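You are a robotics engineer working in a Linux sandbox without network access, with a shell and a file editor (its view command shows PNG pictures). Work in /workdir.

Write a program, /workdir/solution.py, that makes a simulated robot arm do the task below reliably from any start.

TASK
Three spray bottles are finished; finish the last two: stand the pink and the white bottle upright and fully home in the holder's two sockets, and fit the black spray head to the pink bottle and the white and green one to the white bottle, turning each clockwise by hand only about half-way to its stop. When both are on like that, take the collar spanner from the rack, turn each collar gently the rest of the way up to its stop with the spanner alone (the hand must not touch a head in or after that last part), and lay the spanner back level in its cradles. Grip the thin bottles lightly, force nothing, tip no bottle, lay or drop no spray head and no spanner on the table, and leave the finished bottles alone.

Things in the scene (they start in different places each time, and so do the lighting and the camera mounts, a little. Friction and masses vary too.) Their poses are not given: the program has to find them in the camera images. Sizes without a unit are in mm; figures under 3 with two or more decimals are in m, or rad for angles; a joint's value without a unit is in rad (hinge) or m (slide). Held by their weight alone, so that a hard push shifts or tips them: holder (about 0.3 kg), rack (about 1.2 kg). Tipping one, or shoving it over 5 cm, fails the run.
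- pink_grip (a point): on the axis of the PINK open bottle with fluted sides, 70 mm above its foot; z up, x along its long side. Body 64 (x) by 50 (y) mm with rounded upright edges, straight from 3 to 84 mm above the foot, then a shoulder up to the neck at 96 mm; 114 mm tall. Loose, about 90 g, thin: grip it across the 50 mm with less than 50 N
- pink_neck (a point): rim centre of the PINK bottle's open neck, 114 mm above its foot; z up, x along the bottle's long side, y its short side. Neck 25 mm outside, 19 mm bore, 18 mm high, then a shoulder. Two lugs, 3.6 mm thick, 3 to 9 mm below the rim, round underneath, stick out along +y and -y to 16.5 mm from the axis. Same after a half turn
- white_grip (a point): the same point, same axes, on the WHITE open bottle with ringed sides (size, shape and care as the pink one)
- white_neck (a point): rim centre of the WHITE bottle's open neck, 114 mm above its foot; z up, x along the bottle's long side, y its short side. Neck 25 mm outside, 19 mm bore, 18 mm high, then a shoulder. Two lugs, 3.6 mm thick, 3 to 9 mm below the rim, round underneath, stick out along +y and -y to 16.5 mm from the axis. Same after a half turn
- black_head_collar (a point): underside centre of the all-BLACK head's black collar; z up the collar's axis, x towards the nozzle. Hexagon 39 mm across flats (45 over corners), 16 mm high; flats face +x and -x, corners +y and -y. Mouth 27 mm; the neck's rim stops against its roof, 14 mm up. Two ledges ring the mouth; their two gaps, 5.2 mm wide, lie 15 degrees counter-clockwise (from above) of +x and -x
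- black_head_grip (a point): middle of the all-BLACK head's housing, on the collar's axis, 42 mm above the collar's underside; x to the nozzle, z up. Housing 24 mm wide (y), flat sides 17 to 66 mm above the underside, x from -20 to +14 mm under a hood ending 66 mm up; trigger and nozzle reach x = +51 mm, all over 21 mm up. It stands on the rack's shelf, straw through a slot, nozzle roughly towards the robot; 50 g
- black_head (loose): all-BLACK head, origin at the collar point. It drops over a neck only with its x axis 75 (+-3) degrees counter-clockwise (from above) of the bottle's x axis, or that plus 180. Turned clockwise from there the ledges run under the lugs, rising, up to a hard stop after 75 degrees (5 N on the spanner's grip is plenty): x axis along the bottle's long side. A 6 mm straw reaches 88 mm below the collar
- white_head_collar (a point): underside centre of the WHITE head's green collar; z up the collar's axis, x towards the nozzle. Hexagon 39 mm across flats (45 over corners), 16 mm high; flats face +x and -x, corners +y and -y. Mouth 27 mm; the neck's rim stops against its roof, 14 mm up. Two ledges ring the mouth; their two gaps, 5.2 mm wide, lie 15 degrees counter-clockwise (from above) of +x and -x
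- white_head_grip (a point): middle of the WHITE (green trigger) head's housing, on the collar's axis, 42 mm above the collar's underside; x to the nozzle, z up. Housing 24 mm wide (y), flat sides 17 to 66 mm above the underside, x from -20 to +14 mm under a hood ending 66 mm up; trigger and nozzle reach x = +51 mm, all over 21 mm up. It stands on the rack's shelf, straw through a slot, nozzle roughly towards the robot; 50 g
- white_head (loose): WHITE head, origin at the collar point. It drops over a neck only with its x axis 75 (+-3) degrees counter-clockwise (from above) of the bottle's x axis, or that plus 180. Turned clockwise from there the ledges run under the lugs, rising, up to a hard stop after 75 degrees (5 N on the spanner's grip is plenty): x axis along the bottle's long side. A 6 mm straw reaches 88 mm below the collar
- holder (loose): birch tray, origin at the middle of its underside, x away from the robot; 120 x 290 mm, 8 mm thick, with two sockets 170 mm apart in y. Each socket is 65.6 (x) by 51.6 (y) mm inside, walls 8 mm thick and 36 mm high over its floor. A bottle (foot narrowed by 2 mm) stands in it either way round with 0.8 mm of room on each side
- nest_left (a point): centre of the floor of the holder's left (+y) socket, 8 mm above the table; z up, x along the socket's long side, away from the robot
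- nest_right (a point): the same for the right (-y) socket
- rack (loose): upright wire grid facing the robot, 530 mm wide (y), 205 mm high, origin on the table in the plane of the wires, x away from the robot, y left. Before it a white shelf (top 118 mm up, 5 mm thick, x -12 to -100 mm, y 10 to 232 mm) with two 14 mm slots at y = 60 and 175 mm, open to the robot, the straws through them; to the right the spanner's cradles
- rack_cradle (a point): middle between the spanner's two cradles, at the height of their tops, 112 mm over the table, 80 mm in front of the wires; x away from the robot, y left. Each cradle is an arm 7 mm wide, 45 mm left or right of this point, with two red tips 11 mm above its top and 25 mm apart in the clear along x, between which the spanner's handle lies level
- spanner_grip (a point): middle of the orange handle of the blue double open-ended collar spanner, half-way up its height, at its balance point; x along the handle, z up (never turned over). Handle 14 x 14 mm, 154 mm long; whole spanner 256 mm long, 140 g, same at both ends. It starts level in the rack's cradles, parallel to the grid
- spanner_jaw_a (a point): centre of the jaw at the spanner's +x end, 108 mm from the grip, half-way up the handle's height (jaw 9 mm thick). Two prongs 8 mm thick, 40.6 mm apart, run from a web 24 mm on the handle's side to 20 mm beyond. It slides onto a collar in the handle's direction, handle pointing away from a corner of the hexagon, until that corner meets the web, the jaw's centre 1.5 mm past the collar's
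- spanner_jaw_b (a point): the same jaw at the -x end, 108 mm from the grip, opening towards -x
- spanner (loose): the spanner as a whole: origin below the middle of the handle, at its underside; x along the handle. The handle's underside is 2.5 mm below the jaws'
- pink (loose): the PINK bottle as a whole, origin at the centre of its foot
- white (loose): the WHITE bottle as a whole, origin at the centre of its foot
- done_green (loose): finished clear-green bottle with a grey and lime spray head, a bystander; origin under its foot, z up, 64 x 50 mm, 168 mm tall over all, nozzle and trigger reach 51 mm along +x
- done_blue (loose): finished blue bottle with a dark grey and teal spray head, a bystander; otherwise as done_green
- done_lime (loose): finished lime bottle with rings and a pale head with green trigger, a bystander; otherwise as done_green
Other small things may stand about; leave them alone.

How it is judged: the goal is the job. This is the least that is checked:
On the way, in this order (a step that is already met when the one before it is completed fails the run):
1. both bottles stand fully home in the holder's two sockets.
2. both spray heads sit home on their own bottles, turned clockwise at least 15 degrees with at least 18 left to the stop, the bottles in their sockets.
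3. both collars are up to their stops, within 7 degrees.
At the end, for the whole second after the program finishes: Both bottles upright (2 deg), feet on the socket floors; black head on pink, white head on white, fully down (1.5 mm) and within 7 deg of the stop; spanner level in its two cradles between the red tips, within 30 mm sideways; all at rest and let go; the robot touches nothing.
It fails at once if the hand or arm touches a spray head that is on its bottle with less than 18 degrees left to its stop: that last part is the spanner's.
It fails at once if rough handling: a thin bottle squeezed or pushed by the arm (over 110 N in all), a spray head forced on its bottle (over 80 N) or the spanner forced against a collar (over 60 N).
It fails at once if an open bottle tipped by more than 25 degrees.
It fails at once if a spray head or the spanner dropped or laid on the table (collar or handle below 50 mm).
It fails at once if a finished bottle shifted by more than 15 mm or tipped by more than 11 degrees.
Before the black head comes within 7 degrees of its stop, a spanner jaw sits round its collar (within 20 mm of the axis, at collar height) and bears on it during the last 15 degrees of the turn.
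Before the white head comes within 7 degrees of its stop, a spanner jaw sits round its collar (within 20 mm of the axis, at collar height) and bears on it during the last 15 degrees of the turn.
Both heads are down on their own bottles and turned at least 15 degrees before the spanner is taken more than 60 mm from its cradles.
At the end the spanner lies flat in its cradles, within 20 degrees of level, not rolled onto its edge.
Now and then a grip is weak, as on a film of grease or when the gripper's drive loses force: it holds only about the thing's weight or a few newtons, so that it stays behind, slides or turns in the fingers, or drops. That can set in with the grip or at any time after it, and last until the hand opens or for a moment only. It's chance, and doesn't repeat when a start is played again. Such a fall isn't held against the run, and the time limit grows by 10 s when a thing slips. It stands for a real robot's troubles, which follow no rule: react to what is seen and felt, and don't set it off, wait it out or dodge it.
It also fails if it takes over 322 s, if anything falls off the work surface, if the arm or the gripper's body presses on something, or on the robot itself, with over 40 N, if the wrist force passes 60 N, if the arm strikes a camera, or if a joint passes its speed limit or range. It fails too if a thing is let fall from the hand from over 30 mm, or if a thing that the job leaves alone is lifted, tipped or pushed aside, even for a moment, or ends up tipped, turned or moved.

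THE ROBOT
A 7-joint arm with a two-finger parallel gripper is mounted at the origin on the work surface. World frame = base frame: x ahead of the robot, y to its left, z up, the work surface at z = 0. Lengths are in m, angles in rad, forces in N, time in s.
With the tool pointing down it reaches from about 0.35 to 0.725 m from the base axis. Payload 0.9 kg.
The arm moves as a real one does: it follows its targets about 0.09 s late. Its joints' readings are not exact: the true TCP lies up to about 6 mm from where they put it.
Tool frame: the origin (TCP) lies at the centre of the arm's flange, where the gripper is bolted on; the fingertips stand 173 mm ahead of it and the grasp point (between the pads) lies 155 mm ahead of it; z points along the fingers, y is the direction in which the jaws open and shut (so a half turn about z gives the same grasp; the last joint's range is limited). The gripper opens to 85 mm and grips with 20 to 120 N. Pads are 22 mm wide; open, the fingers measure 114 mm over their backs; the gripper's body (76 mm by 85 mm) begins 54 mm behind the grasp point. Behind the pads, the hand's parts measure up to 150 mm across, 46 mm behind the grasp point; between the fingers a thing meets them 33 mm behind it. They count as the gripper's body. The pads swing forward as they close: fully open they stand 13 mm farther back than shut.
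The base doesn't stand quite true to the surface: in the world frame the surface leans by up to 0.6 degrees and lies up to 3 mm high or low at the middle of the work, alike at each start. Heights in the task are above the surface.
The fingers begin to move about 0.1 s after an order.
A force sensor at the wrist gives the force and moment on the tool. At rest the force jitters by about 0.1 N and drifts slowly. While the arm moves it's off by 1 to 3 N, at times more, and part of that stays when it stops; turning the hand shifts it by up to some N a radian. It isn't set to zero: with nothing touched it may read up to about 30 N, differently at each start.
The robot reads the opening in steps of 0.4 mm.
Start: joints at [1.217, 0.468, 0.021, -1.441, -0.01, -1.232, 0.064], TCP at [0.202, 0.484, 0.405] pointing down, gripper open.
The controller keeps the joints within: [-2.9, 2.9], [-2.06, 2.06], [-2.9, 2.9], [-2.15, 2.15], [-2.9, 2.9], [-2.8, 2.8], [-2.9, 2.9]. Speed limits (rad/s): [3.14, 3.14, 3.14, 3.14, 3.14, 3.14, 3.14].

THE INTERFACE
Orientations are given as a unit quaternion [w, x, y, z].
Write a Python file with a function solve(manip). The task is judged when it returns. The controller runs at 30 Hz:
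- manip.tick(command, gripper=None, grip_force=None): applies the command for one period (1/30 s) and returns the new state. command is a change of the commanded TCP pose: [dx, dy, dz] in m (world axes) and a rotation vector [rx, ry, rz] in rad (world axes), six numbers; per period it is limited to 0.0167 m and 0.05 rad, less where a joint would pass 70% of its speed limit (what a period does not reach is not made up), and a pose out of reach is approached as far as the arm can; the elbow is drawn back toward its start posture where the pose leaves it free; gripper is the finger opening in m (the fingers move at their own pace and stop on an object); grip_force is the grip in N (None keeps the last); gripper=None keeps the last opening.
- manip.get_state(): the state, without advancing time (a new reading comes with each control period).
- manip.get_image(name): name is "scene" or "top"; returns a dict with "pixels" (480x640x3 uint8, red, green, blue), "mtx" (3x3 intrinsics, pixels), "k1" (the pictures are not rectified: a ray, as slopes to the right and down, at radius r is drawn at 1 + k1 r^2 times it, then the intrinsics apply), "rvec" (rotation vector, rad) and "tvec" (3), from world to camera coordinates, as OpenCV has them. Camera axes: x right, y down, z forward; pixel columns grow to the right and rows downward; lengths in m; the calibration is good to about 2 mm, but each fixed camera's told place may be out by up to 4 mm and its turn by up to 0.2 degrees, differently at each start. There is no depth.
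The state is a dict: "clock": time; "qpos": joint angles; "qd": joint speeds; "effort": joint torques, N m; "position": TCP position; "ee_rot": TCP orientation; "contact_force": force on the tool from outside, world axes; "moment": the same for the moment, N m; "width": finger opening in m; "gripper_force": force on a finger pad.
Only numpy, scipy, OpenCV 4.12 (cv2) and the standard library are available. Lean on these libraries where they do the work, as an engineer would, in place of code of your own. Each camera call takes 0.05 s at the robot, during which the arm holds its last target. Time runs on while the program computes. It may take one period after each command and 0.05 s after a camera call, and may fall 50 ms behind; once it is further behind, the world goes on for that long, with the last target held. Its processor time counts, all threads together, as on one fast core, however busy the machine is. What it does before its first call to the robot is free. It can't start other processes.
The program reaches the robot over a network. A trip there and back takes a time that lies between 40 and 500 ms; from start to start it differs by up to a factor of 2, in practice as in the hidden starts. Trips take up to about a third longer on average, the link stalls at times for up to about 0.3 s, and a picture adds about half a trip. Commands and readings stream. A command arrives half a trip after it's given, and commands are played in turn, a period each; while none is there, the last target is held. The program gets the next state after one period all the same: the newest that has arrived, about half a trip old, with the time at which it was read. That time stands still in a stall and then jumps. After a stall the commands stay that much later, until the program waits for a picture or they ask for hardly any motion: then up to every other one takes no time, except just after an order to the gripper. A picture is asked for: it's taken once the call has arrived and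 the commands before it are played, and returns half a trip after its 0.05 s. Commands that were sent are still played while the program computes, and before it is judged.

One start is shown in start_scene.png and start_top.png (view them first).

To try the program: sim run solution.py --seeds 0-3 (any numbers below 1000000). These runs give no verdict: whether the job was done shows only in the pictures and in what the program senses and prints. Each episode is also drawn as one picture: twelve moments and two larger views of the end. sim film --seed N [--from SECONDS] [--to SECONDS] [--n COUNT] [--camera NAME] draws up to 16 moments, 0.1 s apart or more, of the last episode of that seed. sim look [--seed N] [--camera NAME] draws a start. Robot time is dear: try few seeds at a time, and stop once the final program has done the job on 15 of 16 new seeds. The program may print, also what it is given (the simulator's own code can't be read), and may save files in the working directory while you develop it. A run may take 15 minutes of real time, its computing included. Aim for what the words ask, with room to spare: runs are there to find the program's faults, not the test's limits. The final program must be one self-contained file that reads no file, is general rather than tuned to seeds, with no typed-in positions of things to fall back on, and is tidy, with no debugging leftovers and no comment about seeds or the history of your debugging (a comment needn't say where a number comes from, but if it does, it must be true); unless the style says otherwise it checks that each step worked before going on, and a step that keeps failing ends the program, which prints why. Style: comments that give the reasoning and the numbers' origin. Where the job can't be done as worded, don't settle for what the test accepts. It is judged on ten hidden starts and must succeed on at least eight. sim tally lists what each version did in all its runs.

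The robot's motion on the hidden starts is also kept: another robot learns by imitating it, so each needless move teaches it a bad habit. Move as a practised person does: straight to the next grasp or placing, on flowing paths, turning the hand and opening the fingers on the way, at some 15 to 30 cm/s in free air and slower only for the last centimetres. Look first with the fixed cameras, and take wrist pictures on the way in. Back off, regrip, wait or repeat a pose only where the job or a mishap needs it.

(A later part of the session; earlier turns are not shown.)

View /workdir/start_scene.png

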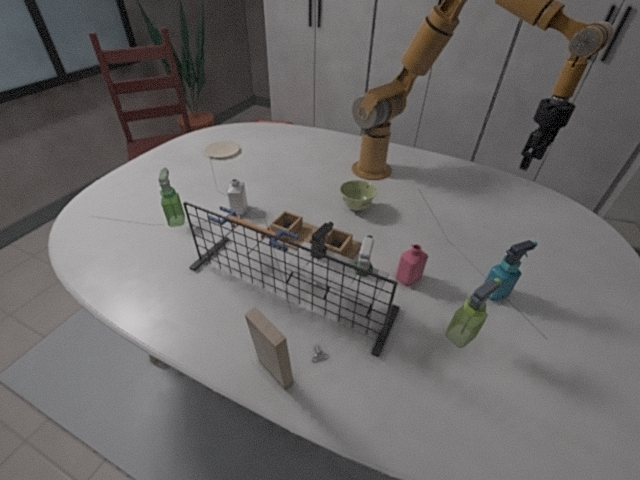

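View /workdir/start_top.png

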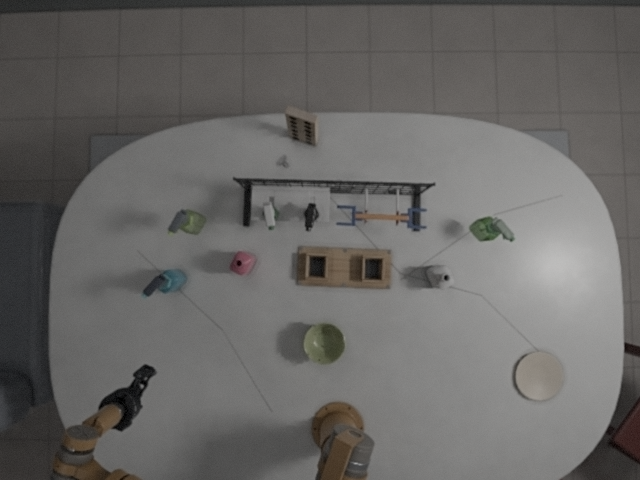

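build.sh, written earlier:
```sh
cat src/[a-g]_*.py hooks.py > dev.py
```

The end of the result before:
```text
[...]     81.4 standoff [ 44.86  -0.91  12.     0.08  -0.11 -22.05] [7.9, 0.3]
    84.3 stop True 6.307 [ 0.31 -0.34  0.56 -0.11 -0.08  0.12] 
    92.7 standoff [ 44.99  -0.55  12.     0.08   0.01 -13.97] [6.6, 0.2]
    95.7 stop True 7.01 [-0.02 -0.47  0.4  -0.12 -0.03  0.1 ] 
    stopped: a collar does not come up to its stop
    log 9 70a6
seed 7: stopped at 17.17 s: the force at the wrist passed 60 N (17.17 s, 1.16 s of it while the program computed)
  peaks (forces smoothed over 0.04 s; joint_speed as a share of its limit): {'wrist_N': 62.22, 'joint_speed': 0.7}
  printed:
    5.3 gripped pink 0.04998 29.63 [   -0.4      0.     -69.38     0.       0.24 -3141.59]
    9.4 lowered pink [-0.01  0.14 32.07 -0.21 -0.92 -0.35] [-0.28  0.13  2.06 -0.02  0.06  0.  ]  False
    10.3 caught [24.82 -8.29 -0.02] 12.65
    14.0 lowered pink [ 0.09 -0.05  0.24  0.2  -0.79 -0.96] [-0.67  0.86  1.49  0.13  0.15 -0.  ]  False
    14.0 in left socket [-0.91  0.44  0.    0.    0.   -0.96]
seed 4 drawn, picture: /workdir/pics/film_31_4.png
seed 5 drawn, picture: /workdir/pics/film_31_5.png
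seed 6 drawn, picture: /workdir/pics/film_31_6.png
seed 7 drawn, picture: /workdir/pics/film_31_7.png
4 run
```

```bash
cd /workdir && ls && cat build.sh hooks.py && wc -l src/* && cat src/a_head.py src/b_fit.py
```

```bash
cd /workdir && cat src/c_shapes.py src/d_find.py dims.json
```

```bash
cd /workdir && cat src/e_world.py src/f_arm.py
```

```bash
cd /workdir && cat src/g_task.py; cat show.py
```

```text
ba.py
ba2.py
build.sh
data
dev.py
dims.json
dims_old.json
f1.py
f2.py
f3.py
hooks.py
meas.py
pics
plot.py
probe.py
probe2.py
probe3.py
shapefit.py
show.py
src
src_old
start_scene.png
start_top.png
t1.py
t2.py
t3.py
t4.py
t5.py
v.py
cat src/[a-g]_*.py hooks.py > dev.py

# ======== dev hooks
import pickle as _pk, time as _tm, traceback as _tb
np.set_printoptions(precision=2,suppress=True,linewidth=200)
_L={'states':[],'pics':[],'notes':[],'fits':[]};_M=[None]
def note(*a):
    t=_M[0].get_state()['clock'];s=' '.join(('%.4g'%x if isinstance(x,float) else str(x)) for x in a)
    _L['notes'].append((t,s));print('%.1f'%t,s)
class _Rec:
    def __init__(s,m): s.m=m
    def get_state(s): return s.m.get_state()
    def tick(s,c,g=None,f=None):
        r=s.m.tick(c,g,f);_L['states'].append((np.array(c),g,r));return r
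    def get_image(s,n):
        im=s.m.get_image(n);_L['pics'].append((n,im,s.m.get_state()));return im
_pic=Arm.picture
def _p(self,n):
    p=_pic(self,n);p.idx=len(_L['pics'])-1;return p
Arm.picture=_p
def trace(self,p,name,m,start,ok):
    su,d=self.belief.last;su=su/np.array([1,1,DEG])[:len(su)]
    _L['fits'].append(dict(t=_M[0].get_state()['clock'],cam=p.name,name=name,ok=ok,q=m.quality,su=su,d=d,sd=np.sqrt(np.diag(m.cov)),seen=m.seen,synth=getattr(m,'synth',m.seen*0),pixel=m.pixel,start=start,turn=m.turn,carrier=dict(self.carrier),npic=p.idx,qpos=p.q,opening=p.opening,poses={n:self.pose(n,p.q) for n in self.carrier if n in SHAPES},view=self.view(p),centre=m.shape.centre))
_solve=solve
def solve(manip):
    _M[0]=manip
    try: _solve(_Rec(manip))
    except Exception: print(_tb.format_exc())
    prev=None
    for c,g,r in _L['states']:
        f=r['gripper_force']
        if prev is not None and g is not None and g<r['width']-.002 and prev>20 and f<.7*prev: print('  WEAK at %.1f %.1f->%.1f'%(r['clock'],prev,f))
        if prev is None or not(20<f<prev): prev=f
    import hashlib
    key=hashlib.md5(np.array(_L['pics'][0][1]['tvec']).tobytes()).hexdigest()[:4]
    i=0
    while True:
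        try: f=open(f'data/r{i}.pkl','xb');break
        except FileExistsError: i+=1
    _pk.dump(_L,f);f.close();print('log',i,key)
  101 src/a_head.py
  204 src/b_fit.py
  112 src/c_shapes.py
   62 src/d_find.py
  184 src/e_world.py
  184 src/f_arm.py
  413 src/g_task.py
 1260 total
"""Finish two spray bottles: seat them in the holder, fit their heads, tighten them with the spanner."""
from collections import namedtuple
from functools import lru_cache

import cv2
import numpy as np
from scipy.spatial import ConvexHull

cv2.setNumThreads(1)
MM = 1e-3
DEG = np.pi / 180
UP = np.array([0.0, 0.0, 1.0])


class Failure(Exception):
    """A step could not be made to work; the text says why."""


# ---------------------------------------------------------------- frames

def frame(position=(0, 0, 0), turn=(0, 0, 0)):
    """4x4 pose from a position and a rotation vector."""
    pose = np.eye(4)
    pose[:3, :3] = cv2.Rodrigues(np.array(turn, float))[0]
    pose[:3, 3] = position
    return pose


def apply(pose, points):
    return np.asarray(points) @ pose[:3, :3].T + pose[:3, 3]


def inverse(pose):
    return np.linalg.inv(pose)


def turn_of(pose):
    """Rotation vector of a pose that is turned by well under half a turn."""
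    sines = np.array([pose[2, 1] - pose[1, 2], pose[0, 2] - pose[2, 0], pose[1, 0] - pose[0, 1]]) / 2
    return sines / np.sinc(np.arctan2(np.linalg.norm(sines), (np.trace(pose[:3, :3]) - 1) / 2) / np.pi)


def pose_from(c):
    """Pose from coordinates (x, y, z, lean about x, lean about y, yaw); the lean is about the thing's own axes."""
    return frame(c[:3], (0, 0, c[5])) @ frame(turn=(c[3], c[4], 0))


def coordinates(pose, near_yaw=0.0):
    yaw = np.arctan2(pose[1, 0] - pose[0, 1], pose[0, 0] + pose[1, 1])
    return np.r_[pose[:3, 3], turn_of(frame(turn=-yaw * UP) @ pose)[:2], near_yaw + wrap(yaw - near_yaw)]


def level(position, yaw):
    return frame(position, yaw * UP)


def raised(pose, height):
    return frame(height * UP) @ pose


def at_height(pose, height):
    return raised(pose, height - pose[2, 3])


def facing(pose, other):
    """The pose or its half turn, whichever points more the other's way."""
    return pose if pose[:3, 0] @ other[:3, 0] > 0 else pose @ level((0, 0, 0), np.pi)


def yaw_of(pose):
    return coordinates(pose)[5]


def heading(yaw):
    return np.array([np.cos(yaw), np.sin(yaw), 0.0])


def wrap(angle, period=2 * np.pi):
    return (angle + period / 2) % period - period / 2


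# The arm's chain, fitted to its own joint and TCP readings: each joint's axis and the link after it.
SHOULDER_HEIGHT = 0.2548
CHAIN = [((0, 0, 1), (0, 0, 0)), ((0, 1, 0), (0, 0.0707, 0.4408)), ((0, 0, 1), (0, 0, 0)),
         ((0, -1, 0), (0, -0.0562, 0.3432)), ((0, 0, 1), (0, 0, 0)),
         ((0, -1, 0), (0, -0.0436, 0.129)), ((0, 0, 1), (0, 0, 0))]


def link_frames(q):
    """Pose at the far end of each link; the last one is the flange."""
    pose, poses = frame((0, 0, SHOULDER_HEIGHT)), []
    for angle, (axis, link) in zip(q, CHAIN):
        pose = pose @ frame(turn=np.multiply(axis, angle))
        pose[:3, 3] += pose[:3, :3] @ link
        poses.append(pose)
    return poses


GRIP = frame((0, 0, 0.155), (0, np.pi, 0))      # from the flange to the grasp point, z up, jaws along y


# ---------------------------------------------------------------- fitting a shape to a picture

FINE = 5          # shapes are drawn on a grid this much finer than the pixels
# Each camera's blur (pixels) and the share of it that its sharpening takes back, fitted to pictures.
LENS = {"top": [0.8, 0.2], "scene": [0.6, 0.2]}
SLOPE = np.float32([[-1, 8, 0, -8, 1]]) / 12      # change of a picture per pixel of shift


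class Shape:
    """Convex solids given as (points in mm, paint).

    Faces of one paint that look the same way share a colour; a paint that starts with "=" has one
    colour all round. The colours themselves are never assumed, as the lighting changes."""

    def __init__(self, *solids):
        points, self.faces, planes, keys = [], [], [], []
        for corners, paint in solids:
            corners = np.asarray(corners, float)
            hull = ConvexHull(corners)
            _, first, group = np.unique(hull.equations.round(4), axis=0, return_index=True, return_inverse=True)
            for k, plane in enumerate(hull.equations[first]):
                self.faces.append(np.unique(hull.simplices[group.ravel() == k]) + len(points))
                planes.append(plane * [1, 1, 1, MM])
                keys.append(paint if paint[0] == "=" else paint + str(np.rint(1.3 * plane[:3]).astype(int)))
            points.extend(corners * MM)
        self.points, self.planes = np.array(points), np.array(planes)
        self.paints, self.labels = np.unique(keys, return_inverse=True)
        self.centre = (self.points.min(0) + self.points.max(0)) / 2


class Picture:
    def __init__(self, name, image):
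        self.name, self.mtx, self.k1 = name, image["mtx"], image["k1"]
        # Lenses blur light, not grey values, so work in linear light, scaled to make the table 180.
        light = ((np.arange(256, dtype=np.float32) / 255) ** 2.2)[image["pixels"]]
        self.pixels = light * (180 / np.percentile(light[150:330:4, 170:470:4], 65, axis=(0, 1))).astype(np.float32)
        self.told = frame(np.ravel(image["tvec"]), np.ravel(image["rvec"]))     # world to camera

    def project(self, points):
        """Pixels of points in camera coordinates."""
        slopes = points[..., :2] / points[..., 2:]
        slopes = slopes * (1 + self.k1 * (slopes ** 2).sum(-1, keepdims=True))
        return slopes * np.diag(self.mtx)[:2] + self.mtx[:2, 2]

    def slopes(self, pixel):
        drawn = (np.asarray(pixel) - self.mtx[:2, 2]) / np.diag(self.mtx)[:2]
        return drawn / (1 + self.k1 * (drawn ** 2).sum(-1, keepdims=True))

    def on_level(self, pixel, height):
        """World point at the given height that is drawn at this pixel."""
        camera = np.linalg.inv(self.told)
        ray = camera[:3, :3] @ [*self.slopes(pixel), 1]
        return camera[:3, 3] + ray * (height - camera[2, 3]) / ray[2]


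def draw(picture, shape, pose, corner, size, fine=FINE):
    """Z-buffer a shape (pose: shape to camera) into a window. Returns labels (0: nothing) and 1/depth."""
    width, height = size * fine
    labels, nearness = np.zeros((height, width), np.uint8), np.zeros((height, width), np.float32)
    spots = (picture.project(apply(pose, shape.points)) - corner + 0.5) * fine - 0.5
    low, high = picture.slopes([corner - 0.5, corner + size - 0.5])
    right = np.linspace(low[0], high[0], width, dtype=np.float32)
    down = np.linspace(low[1], high[1], height, dtype=np.float32)[:, None]
    normals = shape.planes[:, :3] @ pose[:3, :3].T
    offsets = normals @ pose[:3, 3] - shape.planes[:, 3]
    for k in np.flatnonzero(offsets < -1e-3):           # the faces turned towards the camera
        outline = cv2.convexHull(np.rint(spots[shape.faces[k]] * 16).astype(np.int32))
        x, y, w, h = cv2.boundingRect(outline >> 4)
        x0, y0, x1, y1 = max(x, 0), max(y, 0), min(x + w + 1, width), min(y + h + 1, height)
        if x0 >= x1 or y0 >= y1:
            continue
        inside = np.zeros((y1 - y0, x1 - x0), np.uint8)
        cv2.fillConvexPoly(inside, outline - np.int32([16 * x0, 16 * y0]), 1, shift=4)
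        a, b, c = (normals[k] / offsets[k]).tolist()
        near = np.minimum(a * right[x0:x1] + (b * down[y0:y1] + c), 1 / float(
            (shape.points[shape.faces[k]] @ pose[2, :3]).min() + pose[2, 3]))
        front = inside.view(bool) & (near > nearness[y0:y1, x0:x1])
        np.copyto(nearness[y0:y1, x0:x1], near, where=front)
        labels[y0:y1, x0:x1][front] = shape.labels[k] + 1
    return labels, nearness


def coverage(picture, shape, pose, corner, size):
    """Share of each pixel that each label covers, blurred as the lens blurs."""
    labels, count = draw(picture, shape, pose, corner, size)[0], len(shape.paints) + 1
    rows, columns = np.arange(size[1] * FINE) // FINE, np.arange(size[0] * FINE) // FINE
    bins = ((rows[:, None] * size[0] + columns) * count + labels).ravel()
    shares = np.bincount(bins, minlength=size.prod() * count).reshape(size[1], size[0], count)
    blur, sharpening = LENS[picture.name]
    shares = cv2.GaussianBlur(shares.astype(np.float32) / FINE ** 2, (7, 7), blur)
    return shares + sharpening * (shares - cv2.GaussianBlur(shares, (7, 7), 1.2))


def edge_field(image, soft):
    """Edge strength (saturating above `soft`) and doubled direction: blind to which side is the darker."""
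    gx, gy = (cv2.Sobel(image, cv2.CV_32F, *d, scale=1 / 8) for d in ((1, 0), (0, 1)))
    xx, yy, xy = (gx * gx).sum(2), (gy * gy).sum(2), (gx * gy).sum(2)
    strength = np.sqrt(xx + yy) + 1e-6
    return np.dstack([xx - yy, 2 * xy]) / (strength * (strength + soft))[..., None]


def window(picture, corner, size):
    rows = np.clip(corner[1] + np.arange(size[1]), 0, picture.pixels.shape[0] - 1)
    columns = np.clip(corner[0] + np.arange(size[0]), 0, picture.pixels.shape[1] - 1)
    return picture.pixels[np.ix_(rows, columns)]


class Match:
    """Where a shape really is in a picture, starting from the pose (shape to camera) where it is expected.

    The shape may shift by `reach` pixels and, if an axis is given, turn about it, starting from the best
    of `turns`. Results: `pixel` of the shape's centre, `turn`, their covariance `cov`, and `quality`, the
    share of the picture's local contrast that the shape explains. `screens` are (shape, pose) pairs that
    may stand in the way."""

    def __init__(self, picture, shape, pose, reach=4, axis=None, turns=(0.0,), screens=()):
        self.picture, self.shape, self.pose, self.axis = picture, shape, pose, axis
        spots = np.vstack([picture.project(apply(self.turned(t), shape.points)) for t in turns])
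        self.corner = np.floor(spots.min(0)).astype(int) - 4
        self.size = np.ceil(spots.max(0)).astype(int) + 5 - self.corner
        depth = apply(pose, shape.centre)[2]
        hidden = np.zeros(self.size[::-1], np.uint8)
        for screen, screen_pose in screens:
            hidden |= draw(picture, screen, screen_pose, self.corner, self.size, 1)[1] > 1 / (depth + 0.02)
        self.clear = cv2.dilate(hidden, np.ones((3, 3), np.uint8)) == 0
        step, self.turn = self.search(reach, turns)
        self.seen = window(picture, self.corner + step, self.size)
        shift = self.refine()
        self.pixel = picture.project(apply(pose, shape.centre)) + step + shift
        self.good = self.quality > 0.2 and np.trace(self.cov[:2, :2]) < 0.25 ** 2

    def turned(self, angle):
        if self.axis is None:
            return self.pose
        return self.pose @ frame(self.shape.centre, np.multiply(self.axis, angle)) @ frame(-self.shape.centre)

    def cover(self, shift, angle):
        return coverage(self.picture, self.shape, self.turned(angle), self.corner - shift, self.size)

    def search(self, reach, turns):
        """Whole-pixel shift and coarse turn at which the shape's edges agree best with the picture's."""
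        field = edge_field(window(self.picture, self.corner - reach, self.size + 2 * reach), 12.0)
        best = -np.inf, None, None
        for angle in turns:
            shares = self.cover(0, angle)
            shares[..., 0] *= 2         # the outline counts for more than the creases
            template = edge_field(shares, 0.5) * self.clear[..., None]
            score = cv2.matchTemplate(field, template, cv2.TM_CCORR) / (np.linalg.norm(template) + 1e-6)
            _, top, _, spot = cv2.minMaxLoc(score)
            if top > best[0]:
                best = top, np.array(spot) - reach, angle
        return best[1:]

    def refine(self):
        """Gauss-Newton on shift and turn, with face colours and a smooth background solved alongside."""
        shift = np.zeros(2)
        shares = self.cover(shift, self.turn)
        body = (shares[..., 0] < 0.5).astype(np.uint8)
        disc = cv2.getStructuringElement(cv2.MORPH_ELLIPSE, (5, 5))
        edges = (shares.max(2) < 0.85).astype(np.uint8)
        use = (cv2.dilate(edges, disc) > 0) & self.clear
        unknowns = 2 if self.axis is None else 3
        self.quality, self.cov, self.colours = 0.0, np.eye(unknowns) * 1e3, {}
        if use.sum() < 40:
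            return shift
        spots = np.argwhere(use)
        knots = (np.unique(np.argwhere(use & (body == 0)) // 6, axis=0) * 6 + 2.5).reshape(-1, 2)
        smooth = np.exp(-((spots[:, None] - knots) ** 2).sum(2) / 32.0)
        smooth /= smooth.sum(1, keepdims=True) + 1e-9
        seen, weight = self.seen[use], np.ones(len(spots))
        mean = seen.mean(0)
        if self.axis is not None:
            nudge = 1.5 * MM / np.linalg.norm(self.shape.points - self.shape.centre, axis=1).mean()
            by_turn = (self.cover(shift, self.turn + nudge) - self.cover(shift, self.turn - nudge))[use] / (2 * nudge)
        for _ in range(8):
            basis = np.hstack([shares[use][:, 1:], shares[use][:, :1] * smooth])
            for _ in range(2):
                solver = np.linalg.solve((basis.T * weight) @ basis + 0.02 * np.eye(basis.shape[1]), basis.T * weight)
                colours = solver @ (seen - mean)
                residual = seen - mean - basis @ colours
                misfit = (residual ** 2).sum(1)
                weight = 1 / (1 + misfit / (6 * np.median(misfit) + 300))
            faces, ground = colours[:shares.shape[2] - 1], smooth @ colours[shares.shape[2] - 1:]
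            slopes = [cv2.filter2D(shares, -1, stencil)[use] for stencil in (SLOPE, SLOPE.T)]
            slopes += [] if self.axis is None else [by_turn]
            changes = [s[:, 1:] @ faces + s[:, :1] * ground for s in slopes]
            jacobian = np.array([c - basis @ (solver @ c) for c in changes]).reshape(unknowns, -1)
            weighted = jacobian * np.repeat(weight, 3)
            spread = np.linalg.inv(weighted @ jacobian.T + 1e-3 * np.eye(unknowns))
            step = spread @ (weighted @ residual.ravel())
            step /= max(1.0, np.abs(step[:2]).max(), np.abs(step[2:]).sum() / (6 * DEG))
            shift += step[:2]
            self.turn += step[2:].sum()
            if np.abs(step[:2]).max() < 0.04 and np.abs(step[2:]).sum() < 0.3 * DEG:
                break
            shares = self.cover(shift, self.turn)
        self.cov = spread * (weight @ misfit) / weight.sum()
        local = (self.seen - cv2.GaussianBlur(self.seen, (0, 0), 3.0))[use]
        self.quality = 1 - np.sqrt(misfit).mean() / np.linalg.norm(local, axis=1).mean()
        self.misfit = np.log(misfit + 100).mean()
        self.synth = np.zeros_like(self.seen); self.synth[use] = seen - residual
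        return shift
```

```text
# ---------------------------------------------------------------- shapes (mm)
# Sizes come from the task sheet; those it leaves open were fitted to camera pictures.
import json,os
D = dict(br=10., bsh=84., bn=96., bnr=13.,
  hx0=-27., hx1=-21., hx2=40., hz0=50., hz1=59., hy=12.5, hyt=10., nz=57., nr=7.5, hz2=50., tx0=18., tx1=40., ty=6., tx2=30., hxf=38.,
  gr=37.5, gz0=2., gz1=48., gx2=31., gy2=40., gz2=56., gx3=20., gy3=42., gz3=70., gx4=15., gy4=20., gz4=90.,
  kx=8., kr=6., cx=13., cr=6., sx=19., sr=5.5, fx=12., fr=6., py=7.5, pz=44.5, pt=7.5, px=11., ky=31.5, kz=-3.8, ft=14., fz=14., ly=37., lz=44., ay=13.2, az=71.7, by=30.6, bz=65.7,
  sw=32., sl=77., sh=11., gr0=37.5, gx5=18., gy5=35., gx6=15., gy6=30., kx2=5., kr2=5., oz2=0., cx2=12., cr2=5.4, sx2=12.5, sr2=5.9, px2=8., fz3=40., straw=2.5, bore=9.5, borez=114.9, bx=32., by_=25., hzb=50., tz=22., tx3=36., nx=36., hx3=40., oy=0., oz=0., ky2=0., fy=0.,fz2=0.)
if os.path.exists('dims.json'):
    _j=json.load(open('dims.json')); D.update(_j['D']); LENS.update(_j['L'])


def box(x, y, z):
    return [(a, b, c) for a in x for b in y for c in z]


def ring(radius, z, count=12, centre=(0, 0), start=0.0):
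    return [(centre[0] + radius * np.cos(a), centre[1] + radius * np.sin(a), z)
            for a in start + np.arange(count) * 2 * np.pi / count]


def rounded(half_x, half_y, radius, z):
    return [(sx * (half_x - radius + radius * np.cos(a)), sy * (half_y - radius + radius * np.sin(a)), z)
            for sx in (-1, 1) for sy in (-1, 1) for a in np.arange(4) * 30 * DEG]


def bottle_solids():
    r = D['br']
    return [(rounded(28, 20.5, r - 2, 0.3) + rounded(D['bx'], D['by_'], r, 3) + rounded(D['bx'], D['by_'], r, D['bsh']), "body"),
            (rounded(D['bx'], D['by_'], r, D['bsh']) + ring(D['bnr'], D['bn']), "shoulder"),
            (ring(12.5, 94) + ring(12.5, 114), "neck"), (ring(D['bore'], 110) + ring(D['bore'], D['borez']), "=bore"),
            (box((-1.8, 1.8), (-16.5, 16.5), (105, 111)), "neck")]


def head_solids():
    d = D
    hood = (box((d['hx0'],), (-d['hy'], d['hy']), (d['hz0'], d['hz1'])) + box((d['hx2'],), (-d['hy'], d['hy']), (d['hz2'], 63))
            + box((d['hx1'], d['hxf']), (-d['hyt'], d['hyt']), (66,)))
    nozzle = [(x, y, d['nz'] + z) for x in (36, 51) for y, z, _ in ring(d['nr'], 0, 8, start=22.5 * DEG)]
    trigger = box((d['tx0'], d['tx2']), (-d['ty'], d['ty']), (50,)) + box((d['tx3'], d['tx1']), (-d['ty'], d['ty']), (d['tz'],))
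    return [(ring(22.5, 0, 6, start=30 * DEG) + ring(22.5, 16, 6, start=30 * DEG), "collar"),
            (box((-20, 14), (-12, 12), (16, 60)), "housing"), (hood, "hood"), (nozzle, "=nozzle"), (trigger, "=trigger")]


def holder_solids():
    solids = [(box((-32.8, 32.8), (-25.8, 25.8), (-1, 0.5)), "=floor")]
    for s in (-1, 1):
        solids.append((box((s * 32.8, s * 40.8), (-33.8, 33.8), (0, 36)), f"wall{s}"))
        solids.append((box((-40.8, 40.8), (s * 25.8, s * 33.8), (0, 36)), f"wall{s}"))
    return solids


def spanner_solids():
    solids = [(box((-77, 77), (-7, 7), (0, 14)), "handle")]
    for s in (-1, 1):
        solids.append((box((s * (108 - D['sw']), s * 84), (-28.3, 28.3), (2.5, 11.5)), "jaw"))
        solids.append((box((s * 60, s * 80), (-D['sh'], D['sh']), (2.5, 11.5)), "jaw"))
        solids += [(box((s * 84, s * 128), (t * 20.3, t * 28.3), (2.5, 11.5)), "jaw") for t in (-1, 1)]
    return solids


@lru_cache(None)
def hand_shape(opening):
    """The gripper in the tool frame at an opening in mm. Each finger is a parallelogram linkage."""
    d = D
    length = np.hypot(d['ly'], d['lz'])
    out = opening / 2 + d['py'] - d['ay']
    link = np.array([out, np.sqrt(length ** 2 - out ** 2)])
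    swing = np.arctan2(link[1], link[0]) - np.arctan2(d['lz'], d['ly'])
    inner, outer = np.array([d['ay'], d['az']]), np.array([d['by'], d['bz']])
    knuckle = outer + frame(turn=swing * UP)[:2, :2] @ (d['ky'], d['kz'])
    pad, wrist = opening / 2, inner[1] + link[1]
    solids = [(ring(d['gr0'], d['gz0'], 16) + ring(d['gr'], d['gz1'], 16), "base"),
              (ring(d['gr'], d['gz1'], 16) + rounded(d['gx2'], d['gy2'], 15, d['gz2']), "=body"),
              (box((-d['gx5'], d['gx5']), (-d['gy5'], d['gy5']), (48,)) + box((-d['gx3'], d['gx3']), (-d['gy3'], d['gy3']), (d['gz3'],)), "=body"),
              (box((-d['gx6'], d['gx6']), (-d['gy6'], d['gy6']), (60,)) + box((-d['gx4'], d['gx4']), (-d['gy4'], d['gy4']), (d['gz4'],)), "=body")]
    for s in (-1, 1):
        def bar(*pins):
            return [(x, s * y, z) for pin, half_x, radius in pins for x in (-half_x, half_x) for y, z, _ in ring(radius, 0, 6, pin)], "=finger"
        solids += [bar((outer, d['kx'], d['kr']), (knuckle, d['kx2'], d['kr2'])),
                   bar((knuckle + (d['ky2'], d['oz']), d['cx'], d['cr']), (outer + link + (d['oy'], d['oz2']), d['cx2'], d['cr2'])),
                   bar((inner, d['sx'], d['sr']), (inner + link, d['sx2'], d['sr2'])),
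                   bar((inner + link + (0, d['fz2']), d['fx'], d['fr']), (outer + link + (0, d['fy']), d['fx'], d['fr'])),
                   (box((-d['px'], d['px']), (s * pad, s * (pad + d['pt'])), (wrist + 10, wrist + d['pz'])), "pad"),
                   (box((-d['px2'], d['px2']), (s * (pad + 5), s * (pad + d['ft'])), (wrist, wrist + d['fz'])) + box((-d['px2'], d['px2']), (s * (pad + 5),), (wrist + d['fz3'],)), "=finger")]
    return Shape(*[(apply(inverse(GRIP), np.array(p) * MM) / MM, n) for p, n in solids])


def rod(start, end, radius):
    """Rough cylinder between two points."""
    start, end = np.array(start, float), np.array(end, float)
    across = np.linalg.svd((end - start)[None])[2][1:]
    return [p + np.array(c[:2]) @ across for p in (start, end) for c in ring(radius, 0, 8)], "=arm"


BOTTLE, HEAD, SOCKET, SPANNER = (Shape(*make()) for make in (bottle_solids, head_solids, holder_solids, spanner_solids))
NECK = Shape(*bottle_solids()[1:])
HEAD_AND_STRAW = Shape(*head_solids(), (ring(D['straw'], -88, 6) + ring(D['straw'], 0, 6), "=straw"))
# The forearm and wrist, drawn generously, in the frame of the link before the wrist's bend; and the last link.
FOREARM = Shape(rod((0, 0, -340), (0, 0, -90), 42), rod((0, 0, -100), (0, 0, 0), 24), rod((0, -62, 0), (0, 88, 0), 42))
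LAST_LINK = Shape(rod((0, 0, -140), (0, 0, -2), 26))
UPPER_ARM = Shape(rod((0, -30, -400), (0, -30, 0), 60), rod((0, -110, 0), (0, 50, 0), 62))


ARM_LINKS = {2: UPPER_ARM, 4: FOREARM, 6: LAST_LINK}


SHAPES = {"left socket": SOCKET, "right socket": SOCKET, "pink": BOTTLE, "white": BOTTLE,
          "black head": HEAD, "white head": HEAD, "spanner": SPANNER}
ACROSS = np.array([0.0, 1.0, 0.0])


# ---------------------------------------------------------------- finding things in the top picture

SHELF_TOP, CRADLE_TOP = 0.118, 0.112
BOTTLE_TOP, SOCKET_FLOOR, SOCKET_RIM = 0.114, 0.008, 0.044
SLOTS_FROM_CRADLE = 0.200, 0.315      # along the rack from the cradles' middle; measured in the pictures


def blobs(picture, mask, height):
    """(middle, length, width, yaw of the length) of each patch within reach, were it at this height."""
    count, labels = cv2.connectedComponents(mask.astype(np.uint8))
    rows, columns = np.nonzero(labels)
    found = []
    for k in np.flatnonzero(np.bincount(labels[rows, columns], minlength=count) >= 8):
        mine = labels[rows, columns] == k
        pixels = np.c_[columns[mine], rows[mine]]
        a, b, c, _ = (picture.on_level(p, height) for p in cv2.boxPoints(cv2.minAreaRect(pixels.astype(np.float32))))
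        short, long = sorted((a - b, c - b), key=np.linalg.norm)
        middle = (a + c) / 2
        if middle[0] > 0.2 and 0.3 < np.hypot(*middle[:2]) < 0.78:
            found.append((middle, np.linalg.norm(long), np.linalg.norm(short), np.arctan2(long[1], long[0])))
    return found


def wood_and_orange(picture):
    red, green, blue = cv2.GaussianBlur(picture.pixels, (3, 3), 0).transpose(2, 0, 1)
    return (red > 1.6 * blue) & (red > 1.2 * green) & (green > blue) & (red > 15)


def spot_holder(picture):
    """(position, yaw) of each patch that may be the holder."""
    return [([*middle[:2], 0.0], wrap(yaw - np.pi / 2, np.pi))
            for middle, length, width, yaw in blobs(picture, wood_and_orange(picture), SOCKET_FLOOR)
            if abs(length - 0.29) < 0.03 and abs(width - 0.12) < 0.025]


def spot_spanner(picture, height):
    """The same for the spanner, by its orange handle, if it lies at this height."""
    return [([*middle[:2], height], yaw % np.pi)
            for middle, length, width, yaw in blobs(picture, wood_and_orange(picture), height + 0.014)
            if abs(length - 0.15) < 0.03 and width < 0.035]


def spot_bottles(picture):
    """Likely feet of each open bottle, best first: an open neck is a dark disc with a brighter shoulder all round."""
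    image = cv2.GaussianBlur(picture.pixels, (5, 5), 0)
    grey = image.max(2)
    circle = np.rint(ring(5.0, 0, 16))[:, :2].astype(int)        # the bore's radius is 3.4 pixels
    around = np.sort([np.roll(grey, step, (0, 1)) for step in circle], axis=0)[1]
    contrast = (around + 5) / (grey + 5)
    peaks = np.argwhere((contrast > 1.4) & (contrast == cv2.dilate(contrast, np.ones((9, 9)))))
    found = {"pink": [], "white": []}
    for row, column in sorted(peaks, key=lambda peak: -contrast[tuple(peak)]):
        x, y, _ = picture.on_level((column, row), BOTTLE_TOP)
        if x > 0.2 and 0.3 < np.hypot(x, y) < 0.75:
            red, green, blue = np.median(image[tuple((circle + (row, column)).T.clip(0, [[479], [639]]))], axis=0)
            if red > 1.8 * green and blue > green:
                found["pink"].append([x, y, 0.0])
            elif min(red, green, blue) > max(50, 0.7 * max(red, green, blue)):
                found["white"].append([x, y, 0.0])
    return found


{"D": {"br": 10.684555728365773, "bsh": 84.51262938672119, "bn": 94.23566947981419, "bnr": 13.0, "hx0": -24.652123586086987, "hx1": -16.821306353033044, "hx2": 39.633624616094195, "hz0": 51.52177678008122, "hz1": 59.60559320105065, "hy": 11.126240509948483, "hyt": 8.621598942386578, "nz": 57.59819077517284, "nr": 7.24535100591526, "hz2": 52.86643033678922, "tx0": 17.99942425712709, "tx1": 41.53013754628417, "ty": 6.06088822586932, "tx2": 27.146407495702377, "hxf": 39.54282065092656, "gr": 37.00770049463371, "gz0": -0.7528092587036092, "gz1": 42.45131165731748, "gx2": 19.26201478591224, "gy2": 30.930490110792146, "gz2": 53.80084840784316, "gx3": 10.973068040066277, "gy3": 37.71255193070614, "gz3": 74.56779140734182, "gx4": 13.274887536445279, "gy4": 20.532884005493756, "gz4": 96.14490635133194, "kx": 4.112311264946022, "kr": 5.212613623230409, "cx": 12.234606098428848, "cr": 5.513738146350549, "sx": 19.496341670449034, "sr": 6.009519979540499, "fx": 6.687417877593001, "fr": 5.572375700931189,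 "py": 7.597908964268697, "pz": 44.5, "pt": 6.774349968928804, "px": 9.751741385187113, "ky": 31.475323376472492, "kz": -3.9834683251316414, "ft": 13.114148480014906, "fz": 25.205623340089247, "ly": 36.281644164203556, "lz": 42.383714410789324, "ay": 13.682350431491443, "az": 71.55228910471676, "by": 28.86180450119545, "bz": 66.50198031414011, "sw": 32.58851363214855, "sl": 77.0, "sh": 11.964683586327949, "gr0": 37.089007374318996, "gx5": 11.55722245779788, "gy5": 34.168328078923295, "gx6": 14.919990276717433, "gy6": 32.950048683544196, "kx2": 5.2550430770897645, "kr2": 4.964564940456472, "oz2": -0.2421704456763883, "cx2": 12.039784752996919, "cr2": 5.478078132970336, "sx2": 12.053091795022272, "sr2": 5.320735039471089, "px2": 7.1079996304632225, "fz3": 46.150631675004604, "straw": 2.5, "bore": 8.649010389404342, "borez": 114.9, "bx": 30.959495855382873, "by_": 23.332717014036703, "hzb": 50.0, "tz": 22.852921884138073, "tx3": 37.495792418877386, "nx": 36.0, "hx3": 40.0, "oy": 3.170612065673764, "oz": -2.0831664000915713, "ky2": 1.8456843458676926, "fy": -0.6024716203430557, "fz2": 3.507658503442929}, "L": {"top": [0.7679967724174995, 0.33172689464357435], "scene": [0.6879946778538504, 0.2096327507537616]}}
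```

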